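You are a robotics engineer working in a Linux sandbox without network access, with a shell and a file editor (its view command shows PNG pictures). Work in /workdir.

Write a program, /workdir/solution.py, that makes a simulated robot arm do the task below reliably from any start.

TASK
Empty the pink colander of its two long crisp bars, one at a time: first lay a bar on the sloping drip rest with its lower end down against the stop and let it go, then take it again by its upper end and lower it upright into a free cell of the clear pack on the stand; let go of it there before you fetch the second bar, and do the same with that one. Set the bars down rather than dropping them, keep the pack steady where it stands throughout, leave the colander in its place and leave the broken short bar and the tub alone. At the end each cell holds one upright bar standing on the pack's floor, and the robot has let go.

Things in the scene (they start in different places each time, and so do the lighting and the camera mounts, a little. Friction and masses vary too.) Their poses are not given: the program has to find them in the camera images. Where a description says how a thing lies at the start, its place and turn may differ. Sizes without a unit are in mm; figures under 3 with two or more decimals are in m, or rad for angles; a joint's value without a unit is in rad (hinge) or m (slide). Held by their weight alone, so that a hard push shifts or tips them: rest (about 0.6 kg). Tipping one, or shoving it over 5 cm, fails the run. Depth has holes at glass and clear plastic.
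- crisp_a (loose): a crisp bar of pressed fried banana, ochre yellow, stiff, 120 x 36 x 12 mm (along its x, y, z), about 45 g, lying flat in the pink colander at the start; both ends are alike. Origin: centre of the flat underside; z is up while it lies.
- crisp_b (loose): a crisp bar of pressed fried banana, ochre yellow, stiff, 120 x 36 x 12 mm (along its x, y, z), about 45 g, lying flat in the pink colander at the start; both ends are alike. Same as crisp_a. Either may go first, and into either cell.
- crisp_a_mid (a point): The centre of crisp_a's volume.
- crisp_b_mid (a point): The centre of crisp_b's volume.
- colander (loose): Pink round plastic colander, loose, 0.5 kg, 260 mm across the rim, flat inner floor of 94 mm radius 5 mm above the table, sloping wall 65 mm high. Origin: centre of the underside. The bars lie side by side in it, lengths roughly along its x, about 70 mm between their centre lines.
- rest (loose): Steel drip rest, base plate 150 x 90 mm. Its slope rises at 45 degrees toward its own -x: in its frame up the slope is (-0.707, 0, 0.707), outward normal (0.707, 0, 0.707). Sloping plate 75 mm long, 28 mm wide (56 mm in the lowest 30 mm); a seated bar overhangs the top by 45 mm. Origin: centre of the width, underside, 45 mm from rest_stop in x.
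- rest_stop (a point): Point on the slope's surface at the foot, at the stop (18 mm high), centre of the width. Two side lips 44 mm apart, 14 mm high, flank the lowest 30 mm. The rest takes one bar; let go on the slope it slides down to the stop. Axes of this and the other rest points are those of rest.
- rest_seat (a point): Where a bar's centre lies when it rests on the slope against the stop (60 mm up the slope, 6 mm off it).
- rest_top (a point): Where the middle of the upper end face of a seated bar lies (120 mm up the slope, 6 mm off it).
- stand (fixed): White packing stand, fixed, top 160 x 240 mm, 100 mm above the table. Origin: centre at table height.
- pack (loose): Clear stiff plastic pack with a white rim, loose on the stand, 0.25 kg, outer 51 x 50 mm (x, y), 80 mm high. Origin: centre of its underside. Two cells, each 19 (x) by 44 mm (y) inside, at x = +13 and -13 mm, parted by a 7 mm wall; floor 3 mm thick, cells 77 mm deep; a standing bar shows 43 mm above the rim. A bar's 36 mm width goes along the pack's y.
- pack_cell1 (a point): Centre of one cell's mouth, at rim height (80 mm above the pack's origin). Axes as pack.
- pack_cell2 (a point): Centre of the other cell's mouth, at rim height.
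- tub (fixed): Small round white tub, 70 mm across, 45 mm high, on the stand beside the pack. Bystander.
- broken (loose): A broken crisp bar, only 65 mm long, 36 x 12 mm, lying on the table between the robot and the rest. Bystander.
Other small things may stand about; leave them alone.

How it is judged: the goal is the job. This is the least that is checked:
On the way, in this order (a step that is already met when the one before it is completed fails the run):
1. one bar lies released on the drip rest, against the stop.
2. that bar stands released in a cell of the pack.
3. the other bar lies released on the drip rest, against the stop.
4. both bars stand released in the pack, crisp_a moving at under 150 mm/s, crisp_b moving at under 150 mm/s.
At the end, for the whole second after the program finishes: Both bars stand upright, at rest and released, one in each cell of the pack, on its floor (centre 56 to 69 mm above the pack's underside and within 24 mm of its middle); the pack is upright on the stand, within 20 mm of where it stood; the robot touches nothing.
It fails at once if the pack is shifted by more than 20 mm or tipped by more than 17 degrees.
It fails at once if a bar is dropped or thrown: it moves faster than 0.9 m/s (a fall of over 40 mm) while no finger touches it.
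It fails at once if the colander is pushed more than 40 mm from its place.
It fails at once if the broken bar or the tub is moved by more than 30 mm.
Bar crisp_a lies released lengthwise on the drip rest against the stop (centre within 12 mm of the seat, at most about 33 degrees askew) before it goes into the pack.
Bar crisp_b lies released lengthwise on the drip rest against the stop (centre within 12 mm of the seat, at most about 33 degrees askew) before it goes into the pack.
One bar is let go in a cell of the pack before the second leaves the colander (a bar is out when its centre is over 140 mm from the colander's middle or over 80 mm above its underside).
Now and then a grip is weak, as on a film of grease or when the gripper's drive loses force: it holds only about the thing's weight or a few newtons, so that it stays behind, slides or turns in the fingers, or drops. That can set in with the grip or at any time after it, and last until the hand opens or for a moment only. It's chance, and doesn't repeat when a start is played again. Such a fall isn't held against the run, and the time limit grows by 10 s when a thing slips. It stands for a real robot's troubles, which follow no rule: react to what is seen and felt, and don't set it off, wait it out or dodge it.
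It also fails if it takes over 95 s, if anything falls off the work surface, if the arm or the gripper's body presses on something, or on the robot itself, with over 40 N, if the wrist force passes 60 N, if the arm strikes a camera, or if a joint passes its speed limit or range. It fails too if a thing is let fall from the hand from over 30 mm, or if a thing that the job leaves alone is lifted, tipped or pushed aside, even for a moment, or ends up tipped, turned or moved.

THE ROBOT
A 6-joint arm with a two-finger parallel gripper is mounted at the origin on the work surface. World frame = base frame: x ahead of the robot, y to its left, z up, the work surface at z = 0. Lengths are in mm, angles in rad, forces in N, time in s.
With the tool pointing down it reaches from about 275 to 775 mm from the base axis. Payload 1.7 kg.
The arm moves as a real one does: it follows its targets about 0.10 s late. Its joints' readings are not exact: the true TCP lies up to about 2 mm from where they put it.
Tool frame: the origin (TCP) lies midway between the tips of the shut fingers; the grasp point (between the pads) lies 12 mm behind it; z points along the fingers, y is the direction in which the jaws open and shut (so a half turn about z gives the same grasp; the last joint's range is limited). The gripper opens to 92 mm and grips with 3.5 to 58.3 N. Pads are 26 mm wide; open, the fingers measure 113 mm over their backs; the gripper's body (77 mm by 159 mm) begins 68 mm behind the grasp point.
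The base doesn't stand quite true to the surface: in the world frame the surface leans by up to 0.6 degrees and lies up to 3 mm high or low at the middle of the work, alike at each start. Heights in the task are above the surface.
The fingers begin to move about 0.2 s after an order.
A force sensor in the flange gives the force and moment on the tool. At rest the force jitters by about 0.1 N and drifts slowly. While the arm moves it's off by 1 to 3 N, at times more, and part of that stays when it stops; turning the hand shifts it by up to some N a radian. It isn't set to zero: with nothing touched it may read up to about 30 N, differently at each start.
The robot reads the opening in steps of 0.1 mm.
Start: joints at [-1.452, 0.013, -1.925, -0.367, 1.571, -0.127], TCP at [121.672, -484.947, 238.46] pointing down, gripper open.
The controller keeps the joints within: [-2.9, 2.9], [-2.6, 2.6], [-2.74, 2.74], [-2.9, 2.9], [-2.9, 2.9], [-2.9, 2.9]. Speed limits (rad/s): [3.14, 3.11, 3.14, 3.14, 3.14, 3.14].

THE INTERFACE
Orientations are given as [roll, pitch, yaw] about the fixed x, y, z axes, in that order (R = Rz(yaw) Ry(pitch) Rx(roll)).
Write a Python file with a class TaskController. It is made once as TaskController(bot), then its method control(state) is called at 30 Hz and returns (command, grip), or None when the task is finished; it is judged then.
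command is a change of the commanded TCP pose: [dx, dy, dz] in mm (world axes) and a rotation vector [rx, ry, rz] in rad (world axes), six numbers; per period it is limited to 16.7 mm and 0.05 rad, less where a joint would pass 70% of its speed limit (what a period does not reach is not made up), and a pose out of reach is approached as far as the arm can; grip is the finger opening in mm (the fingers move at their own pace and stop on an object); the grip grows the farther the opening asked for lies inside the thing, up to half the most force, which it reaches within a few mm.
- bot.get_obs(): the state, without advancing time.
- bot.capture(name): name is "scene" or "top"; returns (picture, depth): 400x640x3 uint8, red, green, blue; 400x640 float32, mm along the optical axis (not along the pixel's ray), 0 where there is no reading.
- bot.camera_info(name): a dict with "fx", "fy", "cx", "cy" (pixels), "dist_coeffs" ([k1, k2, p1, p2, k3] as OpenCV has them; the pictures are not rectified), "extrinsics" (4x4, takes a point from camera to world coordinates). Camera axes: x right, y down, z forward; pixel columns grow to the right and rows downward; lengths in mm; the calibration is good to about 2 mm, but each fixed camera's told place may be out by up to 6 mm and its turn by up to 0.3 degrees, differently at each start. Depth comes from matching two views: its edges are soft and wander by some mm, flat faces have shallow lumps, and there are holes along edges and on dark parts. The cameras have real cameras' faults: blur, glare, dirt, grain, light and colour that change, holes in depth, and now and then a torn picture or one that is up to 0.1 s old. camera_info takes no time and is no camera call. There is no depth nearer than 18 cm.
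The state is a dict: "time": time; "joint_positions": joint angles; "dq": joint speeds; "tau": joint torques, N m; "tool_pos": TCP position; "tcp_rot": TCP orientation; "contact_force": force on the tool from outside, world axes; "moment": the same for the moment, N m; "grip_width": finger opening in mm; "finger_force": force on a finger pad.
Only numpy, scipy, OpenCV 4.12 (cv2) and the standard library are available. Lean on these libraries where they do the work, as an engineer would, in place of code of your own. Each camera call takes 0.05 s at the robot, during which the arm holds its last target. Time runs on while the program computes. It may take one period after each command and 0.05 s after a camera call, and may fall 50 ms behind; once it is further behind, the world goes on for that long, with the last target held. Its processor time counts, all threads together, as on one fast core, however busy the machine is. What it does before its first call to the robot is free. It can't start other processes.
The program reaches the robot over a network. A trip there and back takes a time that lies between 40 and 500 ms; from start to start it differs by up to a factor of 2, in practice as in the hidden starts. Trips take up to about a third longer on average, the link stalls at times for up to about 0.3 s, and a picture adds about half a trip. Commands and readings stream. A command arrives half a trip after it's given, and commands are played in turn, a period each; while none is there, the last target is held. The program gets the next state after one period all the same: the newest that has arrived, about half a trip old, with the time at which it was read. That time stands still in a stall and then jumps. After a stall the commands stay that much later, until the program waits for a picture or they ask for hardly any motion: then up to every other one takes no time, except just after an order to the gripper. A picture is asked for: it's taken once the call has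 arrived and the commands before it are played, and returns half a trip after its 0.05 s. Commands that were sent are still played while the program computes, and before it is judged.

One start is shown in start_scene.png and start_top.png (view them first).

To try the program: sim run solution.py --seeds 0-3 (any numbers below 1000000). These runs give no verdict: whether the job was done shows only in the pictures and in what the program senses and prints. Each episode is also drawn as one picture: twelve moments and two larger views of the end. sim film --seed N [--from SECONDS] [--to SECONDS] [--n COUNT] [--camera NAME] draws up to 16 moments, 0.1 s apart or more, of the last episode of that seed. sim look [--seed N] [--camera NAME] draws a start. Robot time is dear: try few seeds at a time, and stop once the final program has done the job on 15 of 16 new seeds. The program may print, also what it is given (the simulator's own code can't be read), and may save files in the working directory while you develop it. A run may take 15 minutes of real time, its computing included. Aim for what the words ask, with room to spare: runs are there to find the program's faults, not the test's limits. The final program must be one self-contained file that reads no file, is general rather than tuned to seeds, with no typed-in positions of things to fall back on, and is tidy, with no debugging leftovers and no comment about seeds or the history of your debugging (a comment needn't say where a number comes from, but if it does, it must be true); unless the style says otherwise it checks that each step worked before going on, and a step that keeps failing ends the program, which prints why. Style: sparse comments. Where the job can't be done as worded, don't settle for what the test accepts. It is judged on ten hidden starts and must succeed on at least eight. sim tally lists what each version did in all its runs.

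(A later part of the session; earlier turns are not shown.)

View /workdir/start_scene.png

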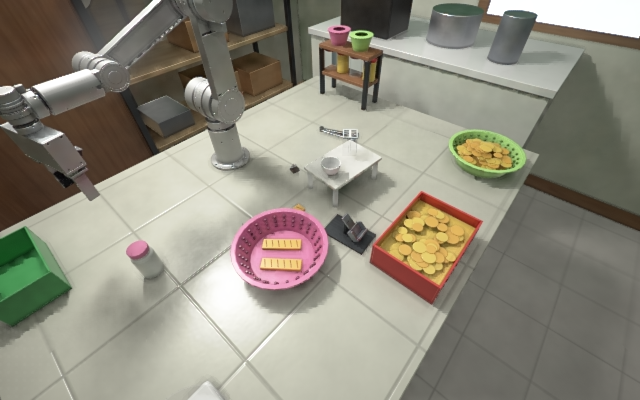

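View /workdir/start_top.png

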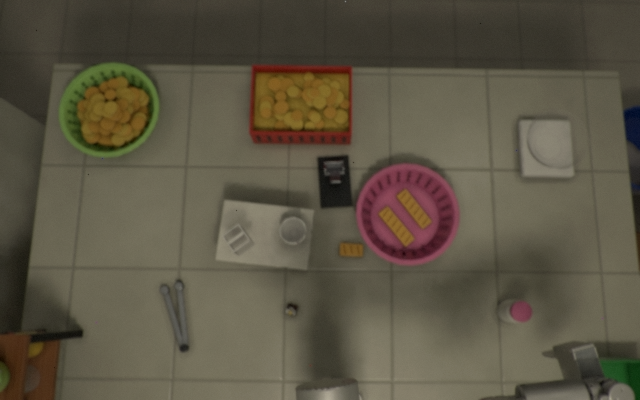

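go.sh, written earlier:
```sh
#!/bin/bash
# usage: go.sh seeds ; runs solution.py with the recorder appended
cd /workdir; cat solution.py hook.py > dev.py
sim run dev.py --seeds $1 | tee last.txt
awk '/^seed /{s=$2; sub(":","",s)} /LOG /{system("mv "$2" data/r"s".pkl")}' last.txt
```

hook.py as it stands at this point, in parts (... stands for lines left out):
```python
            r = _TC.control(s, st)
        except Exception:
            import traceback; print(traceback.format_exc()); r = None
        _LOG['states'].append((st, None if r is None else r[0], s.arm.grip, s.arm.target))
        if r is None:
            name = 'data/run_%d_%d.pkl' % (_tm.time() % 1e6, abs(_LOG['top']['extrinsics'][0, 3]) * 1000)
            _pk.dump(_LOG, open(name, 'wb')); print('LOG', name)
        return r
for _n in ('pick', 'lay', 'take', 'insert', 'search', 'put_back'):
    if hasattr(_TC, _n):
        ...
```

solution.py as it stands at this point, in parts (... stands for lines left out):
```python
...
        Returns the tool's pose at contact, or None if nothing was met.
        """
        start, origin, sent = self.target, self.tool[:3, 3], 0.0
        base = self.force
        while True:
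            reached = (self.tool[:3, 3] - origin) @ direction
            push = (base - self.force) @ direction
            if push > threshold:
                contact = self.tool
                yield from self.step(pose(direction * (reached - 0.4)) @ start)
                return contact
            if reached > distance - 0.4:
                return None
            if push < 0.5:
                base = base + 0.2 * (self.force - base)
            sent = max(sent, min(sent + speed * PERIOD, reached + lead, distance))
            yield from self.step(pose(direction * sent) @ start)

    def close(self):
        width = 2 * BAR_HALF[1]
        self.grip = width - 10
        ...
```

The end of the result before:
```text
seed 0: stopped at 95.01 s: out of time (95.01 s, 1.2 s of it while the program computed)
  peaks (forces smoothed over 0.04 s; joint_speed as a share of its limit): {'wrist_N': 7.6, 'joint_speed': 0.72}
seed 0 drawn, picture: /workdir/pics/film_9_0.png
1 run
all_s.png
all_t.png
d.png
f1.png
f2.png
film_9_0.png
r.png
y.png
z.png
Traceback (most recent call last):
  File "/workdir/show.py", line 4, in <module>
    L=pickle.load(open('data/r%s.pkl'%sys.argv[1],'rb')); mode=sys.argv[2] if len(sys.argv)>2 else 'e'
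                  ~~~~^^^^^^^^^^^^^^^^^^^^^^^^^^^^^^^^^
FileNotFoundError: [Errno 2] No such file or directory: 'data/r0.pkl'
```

View /workdir/pics/film_9_0.png

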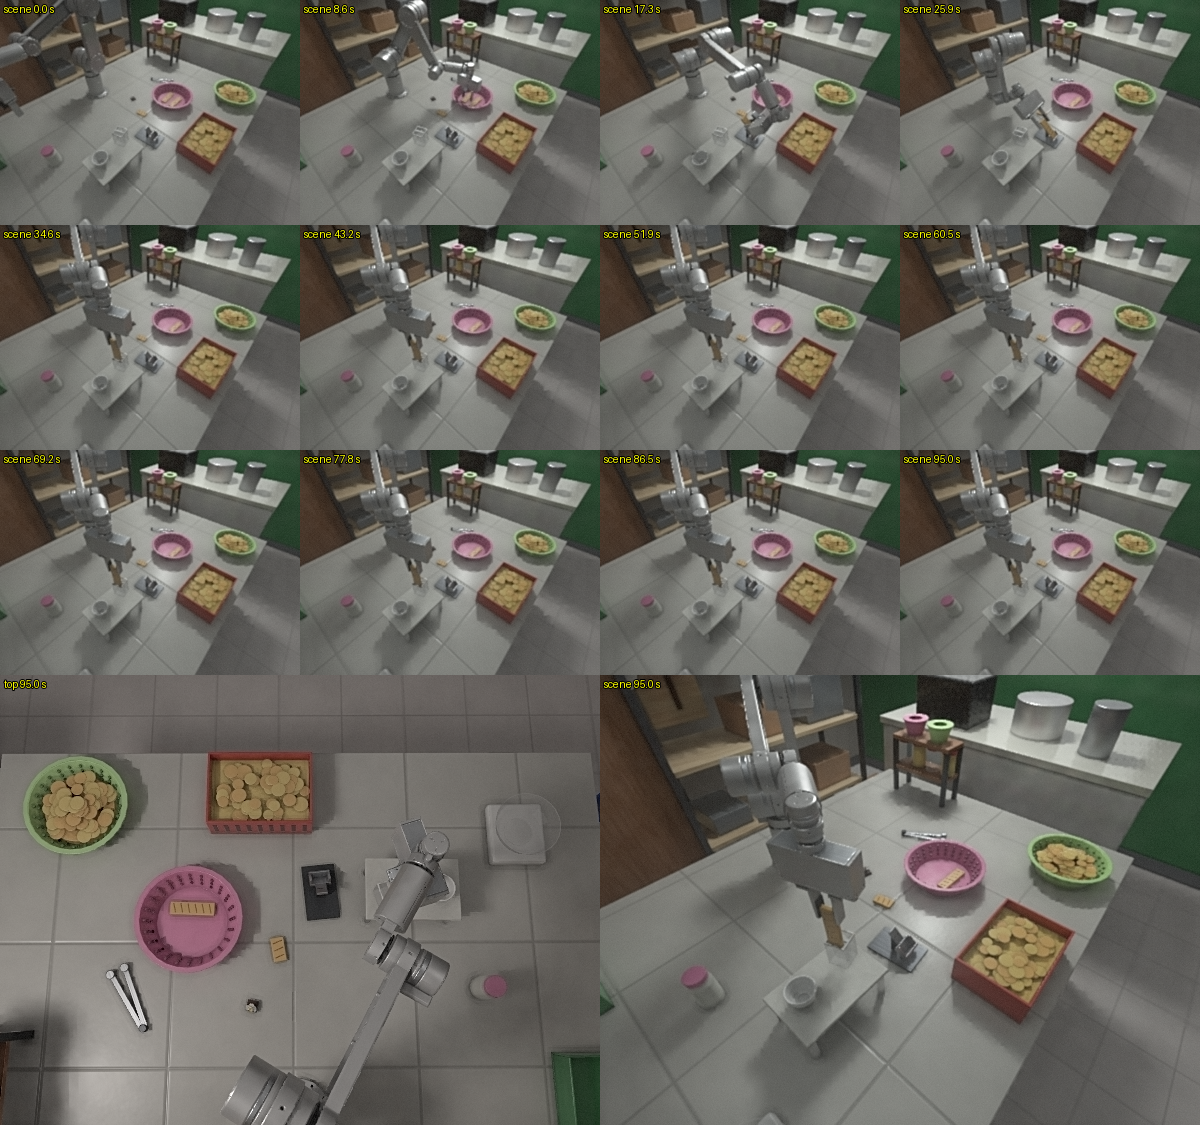

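```bash
cd /workdir; python3 - <<'E'
s=open('solution.py').read()
s=s.replace("""        base = self.force
        while True:
""","""        base, deadline = self.force, self.state["time"] + 4
        while self.state["time"] < deadline:
""").replace("""            if reached > distance - 0.4:
                return None
""","""            if reached > distance - 1:
                return None
""").replace("""            yield from self.step(pose(direction * sent) @ start)
""","""            yield from self.step(pose(direction * sent) @ start)
        return self.tool
""")
open('solution.py','w').write(s)
h=open('hook.py').read()
h=h.replace("        _LOG['states'].append(","        if st['time'] > 93.5 and not hasattr(s, 'saved') and r is not None:\n            s.saved = 1; s.dump()\n        _LOG['states'].append(")
h=h.replace("""        if r is None:
            name =""","""        if r is None: s.dump()
        return r
    def dump(s):
        if True:
            name =""").replace("""print('LOG', name)
        return r
""","""print('LOG', name)
""")
open('hook.py','w').write(h)
E
./go.sh 0; python3 show.py 0 epq; ls pics
```

```text
seed 0: ran (65.84 s, 1.72 s of it while the program computed)
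  peaks (forces smoothed over 0.04 s; joint_speed as a share of its limit): {'wrist_N': 7.72, 'joint_speed': 0.72}
  printed:
    Setback at 39.7 s: the bar met the rim
    Setback at 64.3 s: the bar doesn't stand in its cell
    Stopped at 64.4 s: search
    LOG data/run_213883_259647.pkl
seed 0 drawn, picture: /workdir/pics/film_10_0.png
1 run
1.08 look 0
1.08   fit plate top match 0.87 seen 0.63 d [-1.521 -1.07   0.305 -0.002  0.     0.012]
1.08   chi 0.0 bar [0. 0. 0. 0. 0. 0.] arm [ 0. -0.  0.] pack [0. 0. 0.]
1.08   fit plate scene match 0.68 seen 0.58 d [-3.252 -3.845  0.073  0.001  0.002  0.   ]
1.08   chi 0.7 bar [0. 0. 0. 0. 0. 0.] arm [-0.  0. -0.] pack [0. 0. 0.]
1.08   fit bar top match 0.90 seen 1.00 d [-0.686 -0.333  0.986  0.004  0.001  0.013]
1.08   fit bar scene match 0.87 seen 1.00 d [-0.181  0.057  0.993  0.002 -0.006  0.008]
1.08   chi 0.6 bar [-0.913 -0.177  0.07  -0.    -0.     0.013] arm [-0.  0. -0.] pack [-0.  0.  0.]
1.08   fit bar top match 0.84 seen 1.00 d [ 1.181 -1.007  0.871  0.004  0.003 -0.016]
1.08   fit bar scene match 0.92 seen 0.81 d [-1.977 -0.557 -0.524  0.002 -0.    -0.024]
1.08   chi 1.8 bar [ 0.533 -0.997  0.078 -0.    -0.    -0.017] arm [ 0.  0. -0.] pack [0. 0. 0.]
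1.08   fit rim top match 0.78 seen 1.00 d [-0.372 -0.49  -0.03  -0.001 -0.001  0.038]
1.08   chi 0.2 bar [ 0.488 -0.86   0.078 -0.    -0.    -0.017] arm [ 0.  0. -0.] pack [ 527.419 -222.647   -1.272]
1.08   fit rim scene match 0.85 seen 1.00 d [ 1.62   1.595  0.604  0.     0.002 -0.002]
1.08   chi 2.2 bar [ 0.568 -0.932  0.068 -0.    -0.    -0.018] arm [ 0.  0. -0.] pack [ 528.086 -222.738   -1.272]
1.08 == pick
1.08 glide [448.77, 274.94, 24.78, 1.63, -0.0, -0.0] 5
6.33 glide [448.78, 274.98, 15.78, 1.63, -0.0, -0.0] 1
10.47 feel from t=7.29 16 12.06
10.47   chi 3.5 bar [ 0.    -0.     0.144  0.     0.    -0.   ] arm [-0.001 -0.002  0.44 ] pack [ 528.172 -223.216   -1.272]
10.47 glide [449.05, 274.86, 4.41, 1.63, -0.0, -0.01] 1
11.66 glide [448.99, 274.69, 115.0, 1.63, -0.0, -0.01] 2
13.37 look 1
13.37   fit bar top None
13.37   fit bar scene match 0.78 seen 0.43 d [ 0.999  3.884 -0.583  0.003  0.048 -0.   ]
13.37   chi 2.7 bar [ 0.581  0.039  0.639 -0.     0.01  -0.002] arm [0.279 0.032 0.381] pack [ 525.761 -223.57    -1.272]
13.37 == lay
13.37 glide [558.86, -64.69, 112.06, 0.1, 0.0, 0.79] 3
16.88 look 2
16.88   fit bar top match 0.82 seen 0.40 d [ 1.232  1.874 -0.841 -0.001 -0.013  0.002]
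16.88   fit bar scene match 0.83 seen 0.23 d [-0.877  4.017 -0.063 -0.     0.009  0.001]
16.88   chi 6.6 bar [ 2.528  0.123  0.729  0.001  0.014 -0.003] arm [ 0.235 -0.388  0.437] pack [ 525.852 -220.995   -1.271]
16.88 glide [549.96, -62.46, 80.08, 0.1, 0.0, 0.8] 2
19.52 feel from t=18.24 5 None
19.98 glide [496.92, -68.04, 133.42, 0.1, 0.0, -0.79] 3
23.15 glide [496.92, -68.04, 133.42, 0.1, 0.0, -0.79] 1
23.91 == take
24.50 look 3
24.50   fit bar top match 0.92 seen 0.55 d [ 1.201 -1.492  2.41   0.028  0.025 -0.005]
24.50   fit bar scene match 0.87 seen 0.68 d [-3.772  0.751  2.184  0.006  0.03   0.025]
24.50   chi 4.1 bar [-2.365 -0.744  4.068  0.009 -0.025 -0.004] arm [ 0.274 -0.382  0.437] pack [ 525.95  -221.059   -1.271]
24.99 look 4
24.99   fit bar top match 0.92 seen 0.55 d [-1.347 -1.718  0.673  0.02   0.025 -0.007]
24.99   fit bar scene match 0.86 seen 0.68 d [-3.602  0.077  2.813 -0.018 -0.005  0.006]
24.99   chi 3.1 bar [-2.677 -0.801  3.816 -0.01  -0.029 -0.004] arm [ 0.312 -0.376  0.437] pack [ 526.047 -221.113   -1.271]
24.99 glide [536.56, -63.4, 89.44, 0.11, -0.0, -0.76] 2
27.15 glide [532.99, -63.96, 149.54, 0.11, -0.0, -0.76] 2
28.89 look 5
28.89   fit bar top match 0.92 seen 0.69 d [-0.145 -1.34  -1.039  0.     0.029  0.003]
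28.89   fit bar scene match 0.84 seen 0.67 d [-1.493  1.195 -0.817  0.003  0.024  0.   ]
28.89   chi 5.9 bar [-0.233 -0.028  0.378  0.     0.023  0.   ] arm [ 0.225 -0.278  0.4  ] pack [ 526.219 -221.378   -1.271]
28.89 == insert
28.89 glide [529.86, -235.68, 318.49, -1.27, 0.0, 0.03] 2
32.23 glide [529.86, -235.68, 318.49, -1.27, 0.0, 0.03] 1
33.50 look 6
33.50   fit bar top None
33.50   fit bar scene match 0.69 seen 0.65 d [ 2.04   1.139  0.541 -0.004  0.013  0.006]
33.50   chi 0.9 bar [-0.197 -0.039  0.022  0.001  0.03   0.001] arm [ 0.14  -0.377  0.247] pack [ 526.4   -221.386   -1.271]
33.50 glide [530.04, -235.23, 270.84, -1.27, 0.0, 0.03] 2
38.62 feel from t=34.62 11 9.65
38.62 glide [530.0, -235.4, 318.84, -1.27, 0.0, 0.03] 1
39.71 == lay
39.71 glide [548.92, -63.53, 128.7, 0.1, 0.0, -0.76] 2
42.66 look 7
42.66   fit bar top match 0.91 seen 0.67 d [-0.904 -0.46  -1.815  0.001 -0.021  0.001]
42.66   fit bar scene match 0.84 seen 0.72 d [-1.653  1.154 -0.789  0.002  0.026  0.   ]
42.66   chi 2.1 bar [-0.503 -0.047  0.18   0.001  0.035 -0.   ] arm [-0.025 -0.442  0.266] pack [ 526.388 -221.385   -1.271]
42.66 glide [541.81, -64.03, 95.46, 0.1, 0.0, -0.75] 2
45.96 feel from t=44.18 5 None
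46.39 glide [497.61, -68.42, 133.81, 0.1, 0.0, -0.79] 3
47.90 == take
48.25 look 8
48.25   fit bar top match 0.93 seen 0.54 d [-1.273  0.201  1.145  0.041  0.035  0.008]
48.25   fit bar scene match 0.88 seen 0.66 d [-3.131  1.804  1.668  0.009  0.063  0.035]
48.25   chi 2.7 bar [-2.142  0.695  2.972  0.014  0.01   0.006] arm [ 0.033 -0.432  0.283] pack [ 526.411 -221.373   -1.271]
48.25 glide [537.47, -64.93, 89.19, 0.08, 0.01, -0.8] 2
50.08 glide [533.89, -65.47, 149.29, 0.08, 0.01, -0.8] 2
51.60 look 9
51.60   fit bar top match 0.90 seen 0.74 d [ 0.085 -0.97  -2.585  0.001 -0.013 -0.004]
51.60   fit bar scene match 0.86 seen 0.68 d [-1.973  0.375 -0.564 -0.006  0.02  -0.001]
51.60   chi 4.4 bar [-0.863 -0.041 -0.152 -0.     0.016 -0.002] arm [-0.089 -0.312  0.487] pack [ 526.416 -221.384   -1.271]
51.60 == insert
51.60 glide [530.14, -234.86, 317.89, -1.27, 0.0, 0.02] 2
54.93 glide [530.14, -234.86, 317.89, -1.27, 0.0, 0.02] 1
56.18 look 10
56.18   fit bar top None
56.18   fit bar scene match 0.68 seen 0.64 d [3.368 1.039 2.472 0.006 0.006 0.007]
56.18   chi 1.7 bar [-0.79  -0.092  0.294  0.001  0.022 -0.001] arm [ 0.169 -0.148  0.335] pack [ 526.383 -221.418   -1.271]
56.18 glide [529.96, -235.5, 270.15, -1.27, 0.0, 0.02] 2
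59.24 feel from t=57.31 11 None
59.24 glide [530.04, -235.25, 193.15, -1.27, 0.0, 0.02] 1
61.53 feel from t=60.49 9 3.69
62.00 glide [530.04, -235.25, 264.86, -1.27, 0.0, 0.02] 1
63.82 look 11
63.82   fit bar top None
63.82   fit bar scene match 0.69 seen 1.00 d [-1.256  1.332  2.352  0.024  0.036 -0.016]
64.28 look 12
64.28   fit bar top None
64.28   fit bar scene match 0.70 seen 1.00 d [-0.77   0.429  2.182  0.037  0.039 -0.03 ]
64.28 == search
[-1.45 -0.48 -2.45 -2.45  1.32 -1.21] [ 0.43  1.03 -0.56  0.81  1.94  0.79] [0.94 1.62 2.26 2.2  0.75 1.01]
all_s.png
all_t.png
d.png
f1.png
f2.png
film_10_0.png
film_9_0.png
fit.png
r.png
y.png
z.png
```

View /workdir/pics/fit.png

```bash
cd /workdir; python3 show.py 0 s 5.5 12 | awk 'NR%2==0'; echo; python3 show.py 0 s 18 20.2 | awk 'NR%2==0'; echo;  python3 show.py 0 s 34.4 36.5 | awk 'NR%3==0'; echo; python3 show.py 0 s 59 62.2| awk 'NR%2==0'
```

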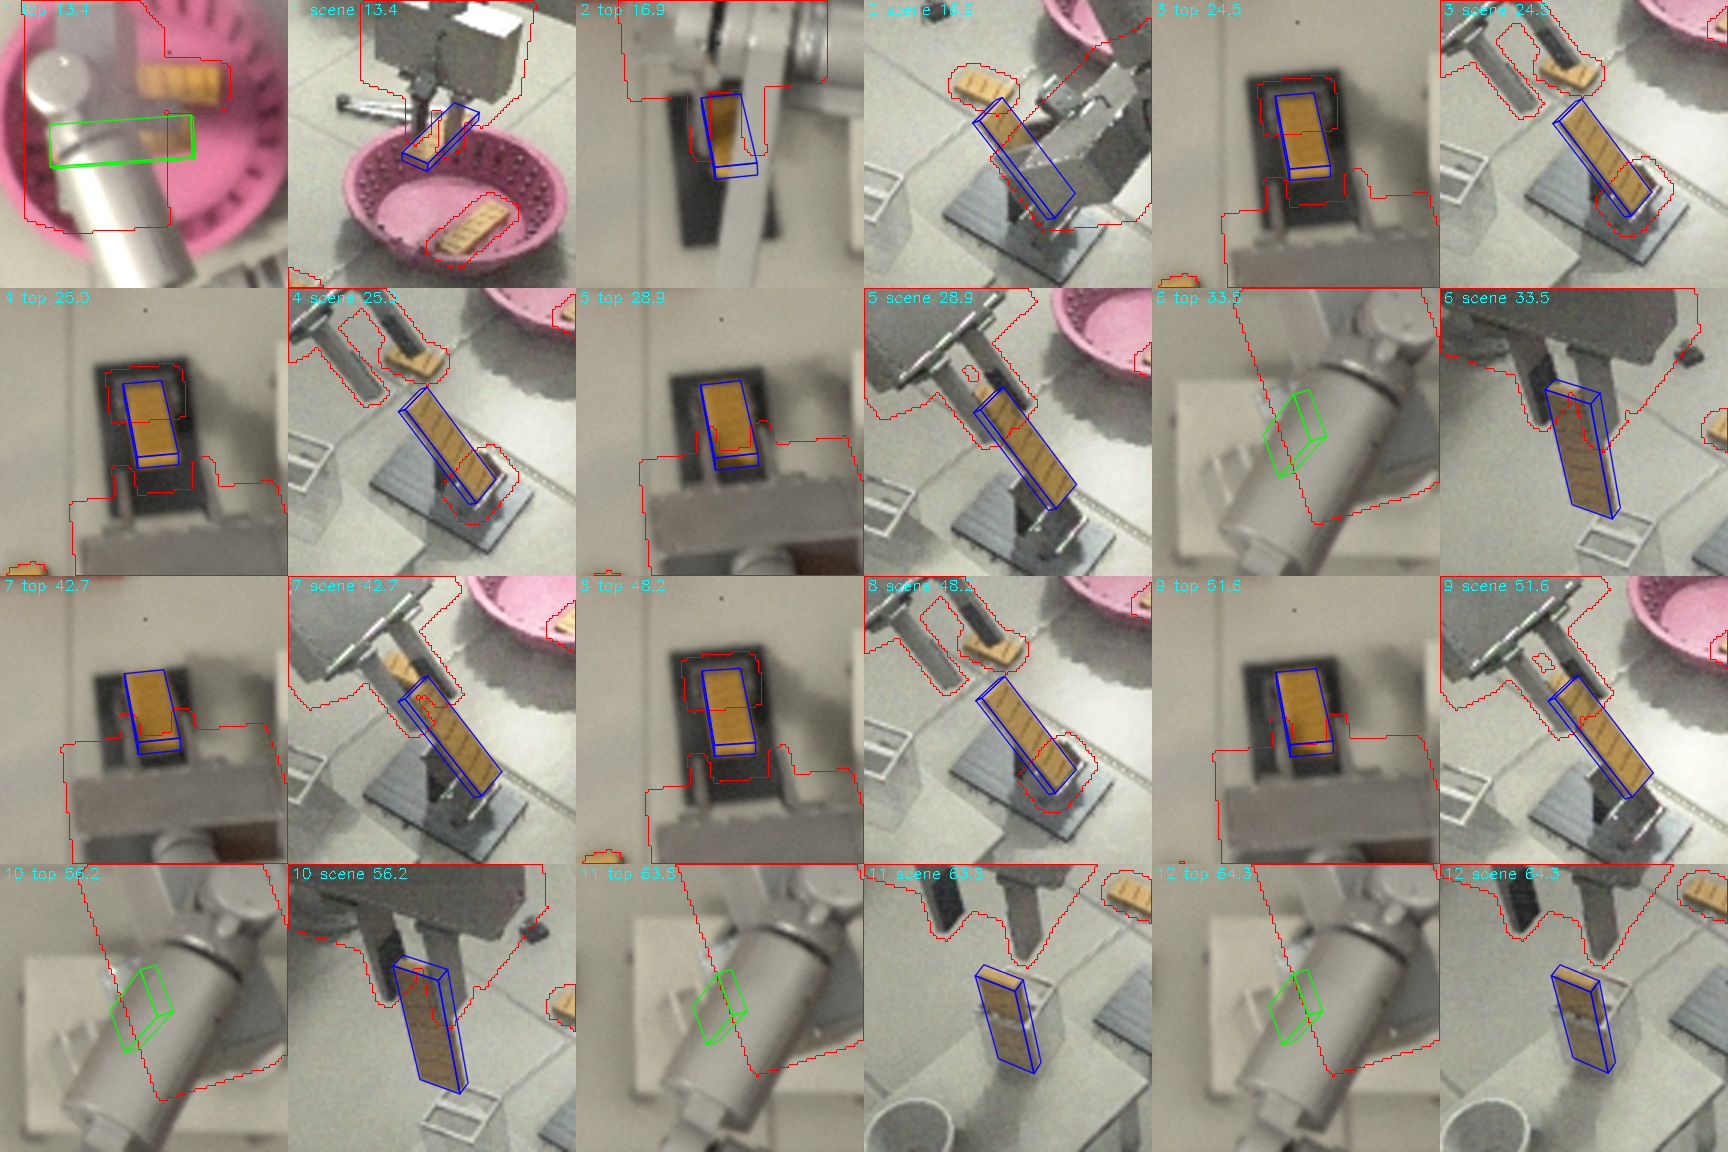

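```text
5.56 [449.85 274.38  66.37] [ -1.08   0.54 -34.98] [-0.1   0.64 -0.13] w 58.0 g 58 ff 0.0 dq 0.567
5.61 [450.36 274.61  58.78] [ -1.59   0.32 -31.7 ] [ 0.04  1.1  -0.26] w 58.0 g 58 ff 0.0 dq 0.520
5.69 [450.97 274.89  47.18] [ -2.2    0.05 -22.03] [ 0.18  0.41 -0.07] w 58.0 g 58 ff 0.0 dq 0.422
5.76 [450.88 274.84  38.88] [ -2.11   0.09 -14.1 ] [-0.12  0.8  -1.14] w 58.0 g 58 ff 0.0 dq 0.333
5.82 [450.62 274.72  33.25] [-1.84  0.21 -8.47] [ 0.05  0.67 -0.68] w 58.0 g 58 ff 0.0 dq 0.238
5.89 [450.23 274.61  28.74] [-1.45  0.33 -3.96] [ 0.45 -0.17 -0.65] w 58.0 g 58 ff 0.0 dq 0.113
5.96 [449.91 274.5   27.09] [-1.14  0.44 -2.31] [ 0.33  0.19 -0.89] w 58.0 g 58 ff 0.0 dq 0.037
6.03 [449.93 274.54  27.  ] [-1.16  0.4  -2.22] [ 0.2   0.85 -0.22] w 58.0 g 58 ff 0.0 dq 0.018
6.08 [449.96 274.66  27.09] [-1.19  0.28 -2.32] [ 0.26  1.09 -0.95] w 58.0 g 58 ff 0.0 dq 0.008
6.14 [449.85 274.81  27.1 ] [-1.08  0.13 -2.32] [ 0.22  0.86 -0.74] w 58.0 g 58 ff 0.0 dq 0.006
6.22 [449.59 274.91  26.81] [-0.82  0.03 -2.03] [ 0.34  0.08 -1.  ] w 58.0 g 58 ff 0.0 dq 0.012
6.29 [449.33 274.85  26.34] [-0.55  0.09 -1.56] [ 0.33  0.48 -0.77] w 58.0 g 58 ff 0.0 dq 0.014
6.36 [449.11 274.78  25.92] [-0.33  0.16 -1.92] [ 0.65  0.84 -0.67] w 58.0 g 58 ff 0.0 dq 0.010
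6.41 [449.   274.75  25.71] [-0.23  0.21 -5.03] [ 0.69  0.75 -0.49] w 58.0 g 58 ff 0.0 dq 0.004
6.50 [448.92 274.72  25.51] [-0.14  0.25 -8.47] [ 0.44  0.93 -0.21] w 58.0 g 58 ff 0.0 dq 0.006
6.55 [449.01 274.76  25.35] [-0.22  0.21 -9.57] [ 0.07  0.54 -0.16] w 58.0 g 58 ff 0.0 dq 0.051
6.62 [449.26 274.94  23.75] [-0.48  0.03 -7.97] [-0.29  0.82  0.43] w 58.0 g 58 ff 0.0 dq 0.150
6.68 [448.97 274.82  20.45] [-0.19  0.15 -4.67] [ 0.99  0.88 -0.2 ] w 58.0 g 58 ff 0.0 dq 0.185
6.75 [447.9  274.33  16.08] [ 0.88  0.64 -0.3 ] [-0.04  0.74 -0.48] w 58.0 g 58 ff 0.0 dq 0.123
6.83 [447.2  274.02  13.95] [1.58 0.96 1.83] [-0.06  0.81 -1.01] w 58.0 g 58 ff 0.0 dq 0.013
6.89 [447.37 274.1   14.1 ] [1.41 0.88 1.68] [-0.06  1.    0.09] w 58.0 g 58 ff 0.0 dq 0.010
6.95 [447.4  274.11  14.13] [1.38 0.87 1.65] [-0.28  1.23 -0.04] w 58.0 g 58 ff 0.0 dq 0.001
7.03 [447.4  274.11  14.13] [1.38 0.87 1.65] [-0.09  1.14 -0.46] w 58.0 g 58 ff 0.0 dq 0.001
7.09 [447.41 274.11  14.13] [1.38 0.87 1.65] [-0.48  1.27 -0.47] w 58.0 g 58 ff 0.0 dq 0.001
7.14 [447.4  274.11  14.13] [1.38 0.87 1.65] [-0.19  1.05 -0.19] w 58.0 g 58 ff 0.0 dq 0.001
7.22 [447.64 274.22  14.41] [1.15 0.76 1.37] [ 0.07  1.22 -0.69] w 58.0 g 58 ff 0.0 dq 0.011
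7.29 [448.02 274.39  14.97] [0.76 0.59 0.34] [-0.02  0.72 -1.16] w 58.0 g 58 ff 0.0 dq 0.011
7.36 [448.33 274.53  15.47] [ 0.45  0.45 -1.1 ] [ 0.21  0.28 -0.98] w 58.0 g 58 ff 0.0 dq 0.010
7.43 [448.55 274.63  15.84] [ 0.24  0.35 -1.82] [ 0.38  0.11 -1.04] w 58.0 g 58 ff 0.0 dq 0.004
7.48 [448.65 274.67  15.95] [ 0.13  0.31 -1.93] [ 0.64  0.25 -1.37] w 58.0 g 58 ff 0.0 dq 0.019
7.56 [449.26 274.95  16.53] [-0.47  0.03 -2.51] [ 0.56  1.01 -0.81] w 58.0 g 58 ff 0.0 dq 0.039
7.61 [449.69 275.15  16.93] [-0.9  -0.16 -2.91] [ 0.46  0.98 -1.16] w 58.0 g 58 ff 0.0 dq 0.020
7.69 [449.84 275.22  16.92] [-1.06 -0.24 -2.91] [ 0.84  1.31 -1.09] w 58.0 g 58 ff 0.0 dq 0.013
7.75 [449.66 275.14  16.49] [-0.88 -0.15 -2.47] [ 0.45  1.12 -1.35] w 58.0 g 58 ff 0.0 dq 0.018
7.83 [449.38 275.01  15.83] [-0.6  -0.03 -1.82] [ 0.4   0.85 -1.06] w 58.0 g 58 ff 0.0 dq 0.015
7.89 [449.19 274.92  15.38] [-0.4   0.06 -1.69] [ 0.83  0.89 -0.54] w 58.0 g 58 ff 0.0 dq 0.010
7.96 [449.06 274.87  15.08] [-0.28  0.12 -1.69] [ 0.29  0.63 -0.74] w 58.0 g 58 ff 0.0 dq 0.007
8.02 [448.99 274.83  14.9 ] [-0.2   0.16 -1.69] [ 0.47  0.51 -0.34] w 58.0 g 58 ff 0.0 dq 0.006
8.09 [448.97 274.82  14.68] [-0.18  0.17 -1.69] [ 0.65  1.24 -0.31] w 58.0 g 58 ff 0.0 dq 0.018
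8.15 [448.92 274.8   14.34] [-0.14  0.19 -1.69] [ 0.44  0.98 -0.34] w 58.0 g 58 ff 0.0 dq 0.018
8.22 [448.78 274.74  13.82] [ 0.    0.25 -1.69] [0.05 0.6  0.01] w 58.0 g 58 ff 0.0 dq 0.014
8.29 [448.72 274.71  13.51] [ 0.07  0.28 -1.69] [ 0.    0.55 -0.13] w 58.0 g 58 ff 0.0 dq 0.012
8.36 [448.73 274.71  13.25] [ 0.06  0.28 -1.69] [-0.09 -0.04  0.04] w 58.0 g 58 ff 0.0 dq 0.016
8.42 [448.82 274.75  12.98] [-0.03  0.24 -1.69] [-0.34  0.52  0.07] w 58.0 g 58 ff 0.0 dq 0.022
8.48 [448.86 274.77  12.56] [-0.07  0.23 -1.69] [0.31 0.31 0.03] w 58.0 g 58 ff 0.0 dq 0.021
8.56 [448.8  274.75  12.11] [-0.01  0.25 -1.69] [ 0.3   0.99 -0.04] w 58.0 g 58 ff 0.0 dq 0.014
8.62 [448.79 274.74  11.88] [-0.    0.26 -1.69] [ 0.03  0.1  -0.43] w 58.0 g 58 ff 0.0 dq 0.013
8.68 [448.83 274.76  11.63] [-0.05  0.24 -1.69] [-0.09  0.55 -0.59] w 58.0 g 58 ff 0.0 dq 0.019
8.76 [448.86 274.77  11.22] [-0.08  0.23 -1.69] [ 0.65  0.91 -0.52] w 58.0 g 58 ff 0.0 dq 0.021
8.82 [448.82 274.76  10.78] [-0.03  0.24 -1.69] [ 0.11  0.92 -0.76] w 58.0 g 58 ff 0.0 dq 0.017
8.89 [448.78 274.74  10.45] [ 0.01  0.27 -1.69] [-0.    0.93 -0.32] w 58.0 g 58 ff 0.0 dq 0.013
8.96 [448.82 274.76  10.19] [-0.03  0.25 -1.69] [ 0.01  0.35 -0.22] w 58.0 g 58 ff 0.0 dq 0.018
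9.03 [448.86 274.77   9.84] [-0.07  0.24 -1.69] [-0.41  0.1  -0.24] w 58.0 g 58 ff 0.0 dq 0.020
9.10 [448.82 274.76   9.36] [-0.03  0.25 -1.69] [-0.49  0.4  -0.57] w 58.0 g 58 ff 0.0 dq 0.018
9.14 [448.8  274.74   9.13] [-0.01  0.27 -1.69] [-0.14  0.56 -0.25] w 58.0 g 58 ff 0.0 dq 0.015
9.22 [448.81 274.75   8.82] [-0.02  0.26 -1.69] [-0.26  0.08 -0.11] w 58.0 g 58 ff 0.0 dq 0.016
9.29 [448.86 274.78   8.46] [-0.07  0.24 -1.69] [ 0.39  0.34 -0.11] w 58.0 g 58 ff 0.0 dq 0.020
9.35 [448.84 274.76   8.1 ] [-0.05  0.25 -1.69] [ 0.74  0.62 -0.26] w 58.0 g 58 ff 0.0 dq 0.017
9.42 [448.81 274.75   7.74] [-0.02  0.27 -1.69] [ 0.19  0.47 -0.6 ] w 58.0 g 58 ff 0.0 dq 0.015
9.45 [448.81 274.75   7.58] [-0.01  0.27 -1.69] [-0.02  0.6  -0.51] w 58.0 g 58 ff 0.0 dq 0.015
9.55 [448.85 274.76   7.12] [-0.05  0.25 -1.69] [ 0.24  0.41 -0.6 ] w 58.0 g 58 ff 0.0 dq 0.018
9.63 [448.82 274.75   6.68] [-0.02  0.27 -1.69] [ 0.16  0.41 -0.53] w 58.0 g 58 ff 0.0 dq 0.012
9.69 [448.81 274.75   6.45] [-0.01  0.27 -1.69] [ 0.18  0.03 -0.42] w 58.0 g 58 ff 0.0 dq 0.015
9.75 [448.86 274.77   6.21] [-0.07  0.25 -1.69] [-0.09 -0.44 -0.42] w 58.0 g 58 ff 0.0 dq 0.018
9.80 [448.87 274.78   5.93] [-0.07  0.24 -1.69] [ 0.2   0.07 -0.32] w 58.0 g 58 ff 0.0 dq 0.019
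9.89 [448.82 274.75   5.34] [-0.03  0.27 -1.69] [-0.29 -0.25  0.14] w 58.0 g 58 ff 0.0 dq 0.015
9.96 [448.79 274.74   5.03] [ 0.01  0.28 -1.69] [ 0.09 -0.39  0.44] w 58.0 g 58 ff 0.0 dq 0.011
10.03 [448.82 274.76   4.8 ] [-0.02  0.27 -1.69] [-0.35  0.08 -0.42] w 58.0 g 58 ff 0.0 dq 0.015
10.07 [448.87 274.78   4.64] [-0.07  0.25 -1.69] [-0.    0.1   0.17] w 58.0 g 58 ff 0.0 dq 0.022
10.16 [448.87 274.78   4.02] [-0.07  0.25 -1.69] [0.52 0.98 0.16] w 58.0 g 58 ff 0.0 dq 0.021
10.22 [448.8  274.74   3.66] [-0.    0.29 -1.69] [ 0.12  0.24 -0.37] w 58.0 g 58 ff 0.0 dq 0.013
10.28 [448.78 274.74   3.43] [ 0.02  0.3  -1.69] [ 0.65  0.26 -0.33] w 58.0 g 58 ff 0.0 dq 0.012
10.36 [448.9  274.79   3.17] [-0.1   0.25 -1.69] [ 0.33 -0.14  0.2 ] w 58.0 g 58 ff 0.0 dq 0.021
10.43 [449.05 274.87   2.91] [-0.26  0.15  1.21] [-1.8  -0.85  6.94] w 58.0 g 58 ff 3.6 dq 0.034
10.49 [449.3  275.1    2.94] [-0.41 -0.14  1.29] [-1.97 -0.68  6.24] w 58.0 g 58 ff 3.5 dq 0.010
10.56 [449.46 275.24   2.96] [-0.41 -0.38  1.45] [-2.5  -0.38  7.44] w 58.0 g 58 ff 3.9 dq 0.013
10.62 [449.48 275.27   2.99] [-0.43 -0.4   1.42] [-1.08  0.08  3.18] w 58.0 g 58 ff 1.7 dq 0.016
10.69 [449.17 275.13   2.99] [-0.12 -0.26  1.42] [ 0.46  0.87 -0.36] w 58.0 g 58 ff 0.0 dq 0.041
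10.75 [449.17 275.13   3.3 ] [-0.12 -0.26  1.11] [-0.3   0.74 -0.27] w 58.0 g 58 ff 0.0 dq 0.018
10.82 [449.4  275.32   3.95] [-0.34 -0.45  0.46] [-0.1   0.3  -0.15] w 58.0 g 58 ff 0.0 dq 0.018
10.89 [449.53 275.43   4.44] [-0.48 -0.57 -0.03] [0.02 0.74 0.02] w 58.0 g 58 ff 0.0 dq 0.015
10.95 [449.5  275.45   4.72] [-0.45 -0.58 -0.31] [ 0.2   0.91 -0.96] w 58.0 g 26 ff 0.0 dq 0.013
11.03 [449.27 275.37   4.83] [-0.22 -0.51 -0.42] [ 0.17  0.81 -0.99] w 58.0 g 26 ff 0.0 dq 0.009
11.09 [449.08 275.3    4.85] [-0.03 -0.43 -0.44] [ 0.05  0.77 -1.15] w 58.0 g 26 ff 0.0 dq 0.007
11.17 [448.96 275.25   4.87] [ 0.09 -0.39 -0.46] [-0.45  0.56 -1.41] w 58.0 g 26 ff 0.0 dq 0.010
11.22 [448.91 275.24   4.9 ] [ 0.14 -0.38 -0.49] [-0.    0.49 -1.34] w 58.0 g 26 ff 0.0 dq 0.003
11.28 [448.87 275.23   4.91] [ 0.18 -0.37 -0.51] [-0.26  0.35 -1.63] w 52.2 g 26 ff 0.0 dq 0.001
11.36 [448.83 275.22   4.92] [ 0.22 -0.36 -0.51] [ 0.34  0.57 -1.66] w 35.9 g 26 ff 19.3 dq 0.021
11.43 [448.8  275.21   4.91] [ 0.26 -0.35 -0.5 ] [-0.23  0.56 -1.54] w 35.9 g 26 ff 29.0 dq 0.001
11.49 [448.78 275.2    4.92] [ 0.27 -0.34 -0.51] [-0.51  0.59 -1.56] w 35.9 g 26 ff 29.0 dq 0.002
11.55 [448.77 275.2    4.92] [ 0.28 -0.34 -0.51] [-0.09  0.89 -1.59] w 35.9 g 26 ff 29.0 dq 0.002
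11.61 [448.76 275.19   4.92] [ 0.29 -0.33 -0.51] [-0.43  0.6  -1.76] w 35.9 g 26 ff 29.0 dq 0.001
11.69 [448.75 275.19   4.92] [ 0.3  -0.33 -0.19] [-0.51  0.69 -1.6 ] w 35.9 g 26 ff 29.0 dq 0.002
11.76 [448.74 275.18   4.91] [ 0.3  -0.33  1.74] [-0.25  0.72 -1.1 ] w 35.9 g 26 ff 29.0 dq 0.002
11.82 [448.73 275.18   4.92] [ 0.31 -0.35  5.94] [ 0.    0.53 -1.8 ] w 35.9 g 26 ff 29.0 dq 0.001
11.89 [448.71 275.06   4.97] [ 0.32 -0.26 12.05] [ 0.64  0.38 -2.03] w 35.9 g 26 ff 29.0 dq 0.029
11.96 [448.49 274.71   5.61] [ 0.52  0.05 18.42] [ 1.03  0.74 -2.3 ] w 35.9 g 26 ff 29.0 dq 0.100

18.05 [549.63 -60.3   78.99] [ 0.33 -2.16  1.09] [0.49 0.06 0.5 ] w 35.9 g 26 ff 29.1 dq 0.009
18.12 [549.79 -60.4   79.33] [ 0.17 -2.05  0.75] [0.49 0.33 0.06] w 35.9 g 26 ff 29.1 dq 0.007
18.17 [549.85 -60.64  79.51] [ 0.1  -1.82  0.58] [ 0.36  0.38 -0.43] w 35.9 g 26 ff 29.1 dq 0.007
18.24 [549.89 -61.08  79.67] [-0.17 -1.4   0.18] [-0.79 -0.48 -0.66] w 35.9 g 26 ff 29.1 dq 0.009
18.31 [549.9  -61.35  79.75] [-0.65 -1.17 -0.38] [-0.15 -0.7  -0.23] w 35.9 g 26 ff 29.1 dq 0.006
18.38 [549.92 -61.53  79.81] [-0.96 -1.02 -0.73] [-0.29 -0.42 -0.2 ] w 35.9 g 26 ff 29.1 dq 0.004
18.38 [549.92 -61.53  79.81] [-0.96 -1.02 -0.73] [-0.29 -0.42 -0.2 ] w 35.9 g 26 ff 29.1 dq 0.004
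18.52 [550.83 -61.98  80.36] [-1.87 -0.57 -1.28] [-0.06 -0.43  0.34] w 35.9 g 26 ff 29.1 dq 0.035
18.58 [550.66 -62.05  80.41] [-1.69 -0.5  -1.32] [ 0.04 -0.19  0.49] w 35.9 g 26 ff 29.1 dq 0.040
18.65 [550.06 -62.02  79.98] [-1.1  -0.53 -0.89] [-0.42  0.49 -0.48] w 35.9 g 26 ff 29.1 dq 0.042
18.69 [549.67 -61.98  79.65] [-0.93 -0.59 -0.79] [-0.64  0.21 -0.26] w 35.9 g 26 ff 29.1 dq 0.028
18.78 [549.28 -61.93  79.31] [-0.9  -0.68 -0.81] [-0.52  0.36 -0.35] w 35.9 g 26 ff 29.1 dq 0.002
18.85 [549.3  -61.96  79.29] [-0.93 -0.65 -0.8 ] [-0.31 -0.09 -0.26] w 35.9 g 26 ff 29.1 dq 0.010
18.90 [549.25 -62.    79.08] [-1.01 -0.62 -0.72] [ 0.25 -0.29 -0.55] w 35.9 g 26 ff 29.1 dq 0.025
18.98 [548.79 -61.98  78.56] [-1.01 -0.68 -0.67] [ 0.13 -0.56 -0.56] w 35.9 g 26 ff 29.1 dq 0.045
19.05 [548.34 -61.95  78.33] [-0.91 -0.74 -0.8 ] [ 0.7  -0.69 -0.21] w 35.9 g 26 ff 29.1 dq 0.019
19.11 [548.28 -61.95  78.3 ] [-0.9  -0.75 -0.81] [ 0.58 -0.56  0.11] w 35.9 g 26 ff 29.1 dq 0.017
19.18 [548.28 -62.06  78.11] [-1.   -0.66 -0.72] [ 0.11  0.28 -0.05] w 35.9 g 26 ff 29.1 dq 0.049
19.25 [547.73 -62.07  77.63] [-0.87 -0.68 -0.67] [0.1  0.29 0.13] w 35.9 g 26 ff 29.1 dq 0.055
19.32 [547.23 -62.05  77.35] [-0.79 -0.75 -0.81] [-0.34 -0.09 -0.52] w 35.9 g 26 ff 29.1 dq 0.017
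19.38 [547.24 -62.06  77.32] [-0.8  -0.73 -0.77] [-0.51  0.09 -0.3 ] w 35.9 g 26 ff 29.1 dq 0.020
19.44 [547.3  -62.13  77.16] [-0.86 -0.67 -0.62] [-0.03 -0.01 -0.36] w 35.9 g 26 ff 29.1 dq 0.042
19.52 [546.73 -62.16  76.61] [-0.29 -0.63 -0.06] [ 0.44 -0.17  0.06] w 35.9 g 58 ff 29.1 dq 0.054
19.58 [546.3  -62.14  76.39] [ 0.14 -0.65  0.15] [1.49 0.69 0.65] w 35.9 g 58 ff 29.1 dq 0.016
19.62 [546.34 -62.14  76.41] [ 0.1  -0.65  0.13] [1.24 0.83 0.7 ] w 35.9 g 58 ff 29.1 dq 0.004
19.71 [546.35 -62.14  76.42] [ 0.09 -0.65  0.13] [0.75 0.79 1.11] w 35.9 g 58 ff 29.1 dq 0.001
19.78 [546.35 -62.14  76.42] [ 0.09 -0.65  0.12] [1.23 0.88 1.  ] w 35.9 g 58 ff 29.1 dq 0.001
19.85 [546.35 -62.15  76.42] [ 0.09 -0.64  0.12] [0.59 0.66 0.96] w 37.6 g 58 ff 0.0 dq 0.001
19.92 [546.35 -62.15  76.42] [ 0.09 -0.64  0.13] [0.75 0.63 1.  ] w 49.9 g 58 ff 0.0 dq 0.001
19.98 [546.35 -62.15  76.42] [ 0.11 -0.64  0.14] [0.64 0.5  0.98] w 55.6 g 58 ff 0.0 dq 0.001
20.05 [546.35 -62.15  76.42] [ 0.43 -0.61  0.46] [0.51 0.67 0.89] w 57.4 g 58 ff 0.0 dq 0.002
20.12 [546.35 -62.15  76.42] [ 1.52 -0.51  1.52] [0.41 0.78 1.24] w 57.9 g 58 ff 0.0 dq 0.002
20.18 [546.35 -62.15  76.42] [ 3.6  -0.31  3.55] [0.74 0.77 1.02] w 57.9 g 58 ff 0.0 dq 0.001

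34.62 [ 529.66 -234.87  269.75] [ 0.38 -0.36  0.15] [ 0.5  -0.07 -0.46] w 35.9 g 26 ff 29.1 dq 0.003
34.74 [ 529.7  -234.89  269.79] [ 0.34 -0.34 -1.29] [0.65 0.23 0.06] w 35.9 g 26 ff 29.1 dq 0.001
34.84 [ 529.96 -235.05  270.05] [ 0.08 -0.19 -1.65] [ 0.25 -0.1  -0.73] w 35.9 g 26 ff 29.1 dq 0.033
34.95 [ 530.82 -235.57  270.89] [-0.78  0.33 -2.49] [ 1.04 -0.41 -1.31] w 35.9 g 26 ff 29.1 dq 0.040
35.05 [ 530.79 -235.39  270.38] [-0.75  0.16 -1.98] [ 0.8  -0.21 -1.61] w 35.9 g 26 ff 29.1 dq 0.019
35.14 [ 530.58 -235.01  269.79] [-0.54 -0.23 -1.41] [ 1.11 -0.3  -1.89] w 35.9 g 26 ff 29.1 dq 0.008
35.24 [ 530.49 -234.87  269.55] [-0.45 -0.36 -1.41] [ 0.56 -0.59 -1.24] w 35.9 g 26 ff 29.1 dq 0.003
35.35 [ 530.47 -234.84  269.38] [-0.43 -0.4  -1.41] [ 0.59 -0.51 -0.93] w 35.9 g 26 ff 29.1 dq 0.008
35.45 [ 530.44 -234.83  268.83] [-0.4  -0.41 -1.41] [ 0.22 -0.59 -1.42] w 35.9 g 26 ff 29.1 dq 0.008
35.56 [ 530.37 -234.79  268.34] [-0.33 -0.45 -1.41] [ 0.35 -1.2  -0.97] w 35.9 g 26 ff 29.1 dq 0.010
35.65 [ 530.41 -234.8   267.99] [-0.37 -0.43 -1.41] [ 0.61 -0.84 -1.3 ] w 35.9 g 26 ff 29.1 dq 0.018
35.75 [ 530.35 -234.77  267.37] [-0.31 -0.47 -1.41] [ 0.21 -0.74 -1.11] w 35.9 g 26 ff 29.1 dq 0.012
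35.85 [ 530.33 -234.76  266.96] [-0.29 -0.48 -1.41] [-0.47 -0.79 -0.68] w 35.9 g 26 ff 29.1 dq 0.015
35.94 [ 530.38 -234.79  266.57] [-0.34 -0.44 -1.41] [-0.15 -0.98 -0.39] w 35.9 g 26 ff 29.1 dq 0.018
36.04 [ 530.33 -234.76  265.98] [-0.29 -0.48 -1.41] [ 0.48 -0.62  0.27] w 35.9 g 26 ff 29.1 dq 0.012
36.14 [ 530.33 -234.76  265.6 ] [-0.29 -0.47 -1.41] [ 0.67 -0.28 -0.19] w 35.9 g 26 ff 29.1 dq 0.011
36.24 [ 530.39 -234.79  265.19] [-0.35 -0.44 -1.41] [ 0.94 -0.45 -0.37] w 35.9 g 26 ff 29.1 dq 0.018
36.35 [ 530.31 -234.74  264.52] [-0.27 -0.49 -1.41] [ 0.07 -0.65 -0.93] w 35.9 g 26 ff 29.1 dq 0.009
36.45 [ 530.34 -234.77  264.22] [-0.3  -0.47 -1.41] [ 0.12 -0.44 -0.95] w 35.9 g 26 ff 29.1 dq 0.018

59.04 [ 529.9  -235.63  261.21] [ 0.06  0.12 -2.06] [ 0.35 -0.11  0.4 ] w 35.9 g 26 ff 29.1 dq 0.017
59.11 [ 529.98 -235.69  260.95] [-0.03  0.18 -1.79] [-0.2  -0.3   0.15] w 35.9 g 26 ff 29.1 dq 0.032
59.17 [ 529.99 -235.68  260.32] [-0.03  0.18 -1.17] [-0.08  0.37  0.36] w 35.9 g 26 ff 29.1 dq 0.022
59.24 [ 529.86 -235.61  259.68] [ 0.1   0.11 -0.57] [0.49 0.1  0.21] w 35.9 g 26 ff 29.1 dq 0.011
59.29 [ 529.82 -235.58  259.47] [ 0.14  0.09 -1.35] [0.04 0.23 0.1 ] w 35.9 g 26 ff 29.1 dq 0.003
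59.38 [ 529.85 -235.61  259.5 ] [ 0.11  0.12 -4.37] [0.61 0.1  0.01] w 35.9 g 26 ff 29.1 dq 0.001
59.44 [ 529.88 -235.62  259.53] [ 0.09  0.15 -9.4 ] [ 0.44 -0.02 -0.03] w 35.9 g 26 ff 29.1 dq 0.008
59.51 [ 530.1  -235.75  259.53] [ -0.12   0.31 -15.35] [0.26 0.04 0.32] w 35.9 g 26 ff 29.1 dq 0.064
59.58 [ 530.42 -235.93  258.17] [ -0.43   0.51 -19.99] [0.17 0.05 1.03] w 35.9 g 26 ff 29.1 dq 0.152
59.64 [ 530.49 -235.98  254.28] [ -0.5    0.58 -22.1 ] [ 0.4  -0.27  0.79] w 35.9 g 26 ff 29.1 dq 0.230
59.71 [ 530.19 -235.8   248.06] [ -0.19   0.43 -21.89] [0.51 0.47 0.39] w 35.9 g 26 ff 29.1 dq 0.265
59.77 [ 529.74 -235.54  240.99] [  0.26   0.19 -20.82] [-0.51 -0.55  0.15] w 35.9 g 26 ff 29.1 dq 0.270
59.83 [ 529.57 -235.44  235.97] [  0.45   0.11 -21.8 ] [0.43 0.36 0.47] w 35.9 g 26 ff 29.1 dq 0.276
59.91 [ 529.62 -235.47  228.47] [  0.4    0.17 -20.29] [ 0.94  0.04 -0.08] w 35.9 g 26 ff 29.1 dq 0.278
59.98 [ 529.77 -235.55  222.79] [  0.26   0.27 -20.57] [ 0.98 -0.5   0.71] w 35.9 g 26 ff 29.1 dq 0.278
60.04 [ 529.86 -235.61  217.05] [  0.18   0.34 -19.85] [ 0.52  0.48 -0.24] w 35.9 g 26 ff 29.1 dq 0.277
60.11 [ 529.89 -235.62  211.17] [  0.15   0.37 -16.97] [ 1.13 -0.89 -0.6 ] w 35.9 g 26 ff 29.1 dq 0.277
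60.17 [ 529.87 -235.61  205.19] [  0.17   0.37 -11.99] [ 0.23  0.1  -0.04] w 35.9 g 26 ff 29.1 dq 0.268
60.23 [ 529.76 -235.55  200.15] [ 0.29  0.3  -6.99] [0.34 0.72 0.19] w 35.9 g 26 ff 29.1 dq 0.221
60.31 [ 529.45 -235.37  194.94] [ 0.6   0.12 -1.78] [ 0.63 -0.15 -0.54] w 35.9 g 26 ff 29.1 dq 0.125
60.38 [ 529.34 -235.3   192.73] [0.7  0.05 0.42] [-0.06  0.28 -0.91] w 35.9 g 26 ff 29.1 dq 0.046
60.42 [ 529.51 -235.4   192.65] [0.53 0.15 0.5 ] [ 0.13 -0.08 -0.14] w 35.9 g 26 ff 29.1 dq 0.019
60.49 [ 529.67 -235.49  192.81] [ 0.38  0.25 -0.12] [ 0.7   0.25 -0.56] w 35.9 g 26 ff 29.1 dq 0.003
60.57 [ 529.67 -235.49  192.8 ] [ 0.38  0.25 -1.05] [ 0.54 -0.05 -0.64] w 35.9 g 26 ff 29.1 dq 0.015
60.64 [ 529.67 -235.49  192.81] [ 0.37  0.25 -1.99] [ 0.52 -0.42 -0.53] w 35.9 g 26 ff 29.1 dq 0.001
60.71 [ 529.79 -235.57  192.93] [ 0.26  0.32 -2.27] [ 0.43 -0.37 -0.52] w 35.9 g 26 ff 29.1 dq 0.029
60.78 [ 530.32 -235.88  193.45] [-0.28  0.64 -2.79] [ 1.22 -0.37 -0.53] w 35.9 g 26 ff 29.1 dq 0.047
60.84 [ 530.53 -236.    193.48] [-0.49  0.76 -2.82] [ 1.02 -0.53 -0.01] w 35.9 g 26 ff 29.1 dq 0.038
60.88 [ 530.44 -235.95  193.08] [-0.4   0.7  -2.42] [ 0.73 -0.72 -0.21] w 35.9 g 26 ff 29.1 dq 0.018
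60.98 [ 530.06 -235.73  192.04] [-0.02  0.48 -2.15] [ 1.38 -0.7   0.64] w 35.9 g 26 ff 29.1 dq 0.010
61.04 [ 529.98 -235.69  191.72] [ 0.06  0.44 -2.15] [ 1.21 -0.62  0.26] w 35.9 g 26 ff 29.1 dq 0.004
61.11 [ 530.01 -235.7   191.62] [ 0.03  0.45 -2.15] [ 0.84 -0.8  -0.01] w 35.9 g 26 ff 29.1 dq 0.015
61.17 [ 530.14 -235.77  191.37] [-0.09  0.52 -2.15] [ 0.79 -0.71  0.15] w 35.9 g 26 ff 29.1 dq 0.023
61.24 [ 530.03 -235.71  190.69] [ 0.01  0.47 -2.15] [ 1.47 -0.42 -0.4 ] w 35.9 g 26 ff 29.1 dq 0.016
61.31 [ 529.88 -235.63  190.1 ] [ 0.16  0.38 -2.15] [0.64 0.27 0.53] w 35.9 g 26 ff 29.1 dq 0.008
61.37 [ 529.87 -235.61  189.87] [ 0.17  0.37 -2.15] [0.74 0.1  0.7 ] w 35.9 g 26 ff 29.1 dq 0.017
61.42 [ 529.97 -235.67  189.69] [ 0.07  0.43 -2.15] [ 0.13 -0.18  0.49] w 35.9 g 26 ff 29.1 dq 0.030
61.50 [ 530.04 -235.71  189.12] [0.   0.47 0.75] [ 0.43 -0.11  3.28] w 35.9 g 26 ff 29.1 dq 0.037
61.57 [ 530.29 -235.88  189.12] [-0.25  0.63  0.74] [-1.04  0.37  2.86] w 35.9 g 58 ff 29.1 dq 0.009
61.64 [ 530.37 -235.92  189.1 ] [-0.32  0.68  0.76] [-1.    0.4   3.94] w 35.9 g 58 ff 29.0 dq 0.008
61.71 [ 530.37 -235.92  189.1 ] [-0.33  0.67  0.76] [-0.82  0.3   4.32] w 35.9 g 58 ff 29.0 dq 0.009
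61.77 [ 530.31 -235.79  189.08] [-0.27  0.54  0.78] [0.15 0.46 6.5 ] w 35.9 g 58 ff 29.1 dq 0.016
61.84 [ 530.3  -235.67  189.08] [-0.26  0.42  0.78] [0.57 0.02 6.42] w 35.9 g 58 ff 29.1 dq 0.004
61.92 [ 529.75 -235.3   188.43] [0.29 0.05 1.43] [ 0.21  0.22 -0.15] w 44.8 g 58 ff 0.0 dq 0.036
61.98 [ 529.56 -235.15  188.24] [ 0.48 -0.1   1.63] [0.74 0.1  0.06] w 54.0 g 58 ff 0.0 dq 0.006
62.02 [ 529.53 -235.1   188.2 ] [ 0.51 -0.15  2.49] [0.98 0.27 0.24] w 56.5 g 58 ff 0.0 dq 0.004
62.10 [ 529.45 -235.01  188.11] [ 0.59 -0.23  7.46] [0.92 0.07 0.5 ] w 57.7 g 58 ff 0.0 dq 0.008
62.17 [ 529.38 -234.94  188.03] [ 0.66 -0.3  18.11] [0.48 0.15 0.65] w 57.9 g 58 ff 0.0 dq 0.005
```

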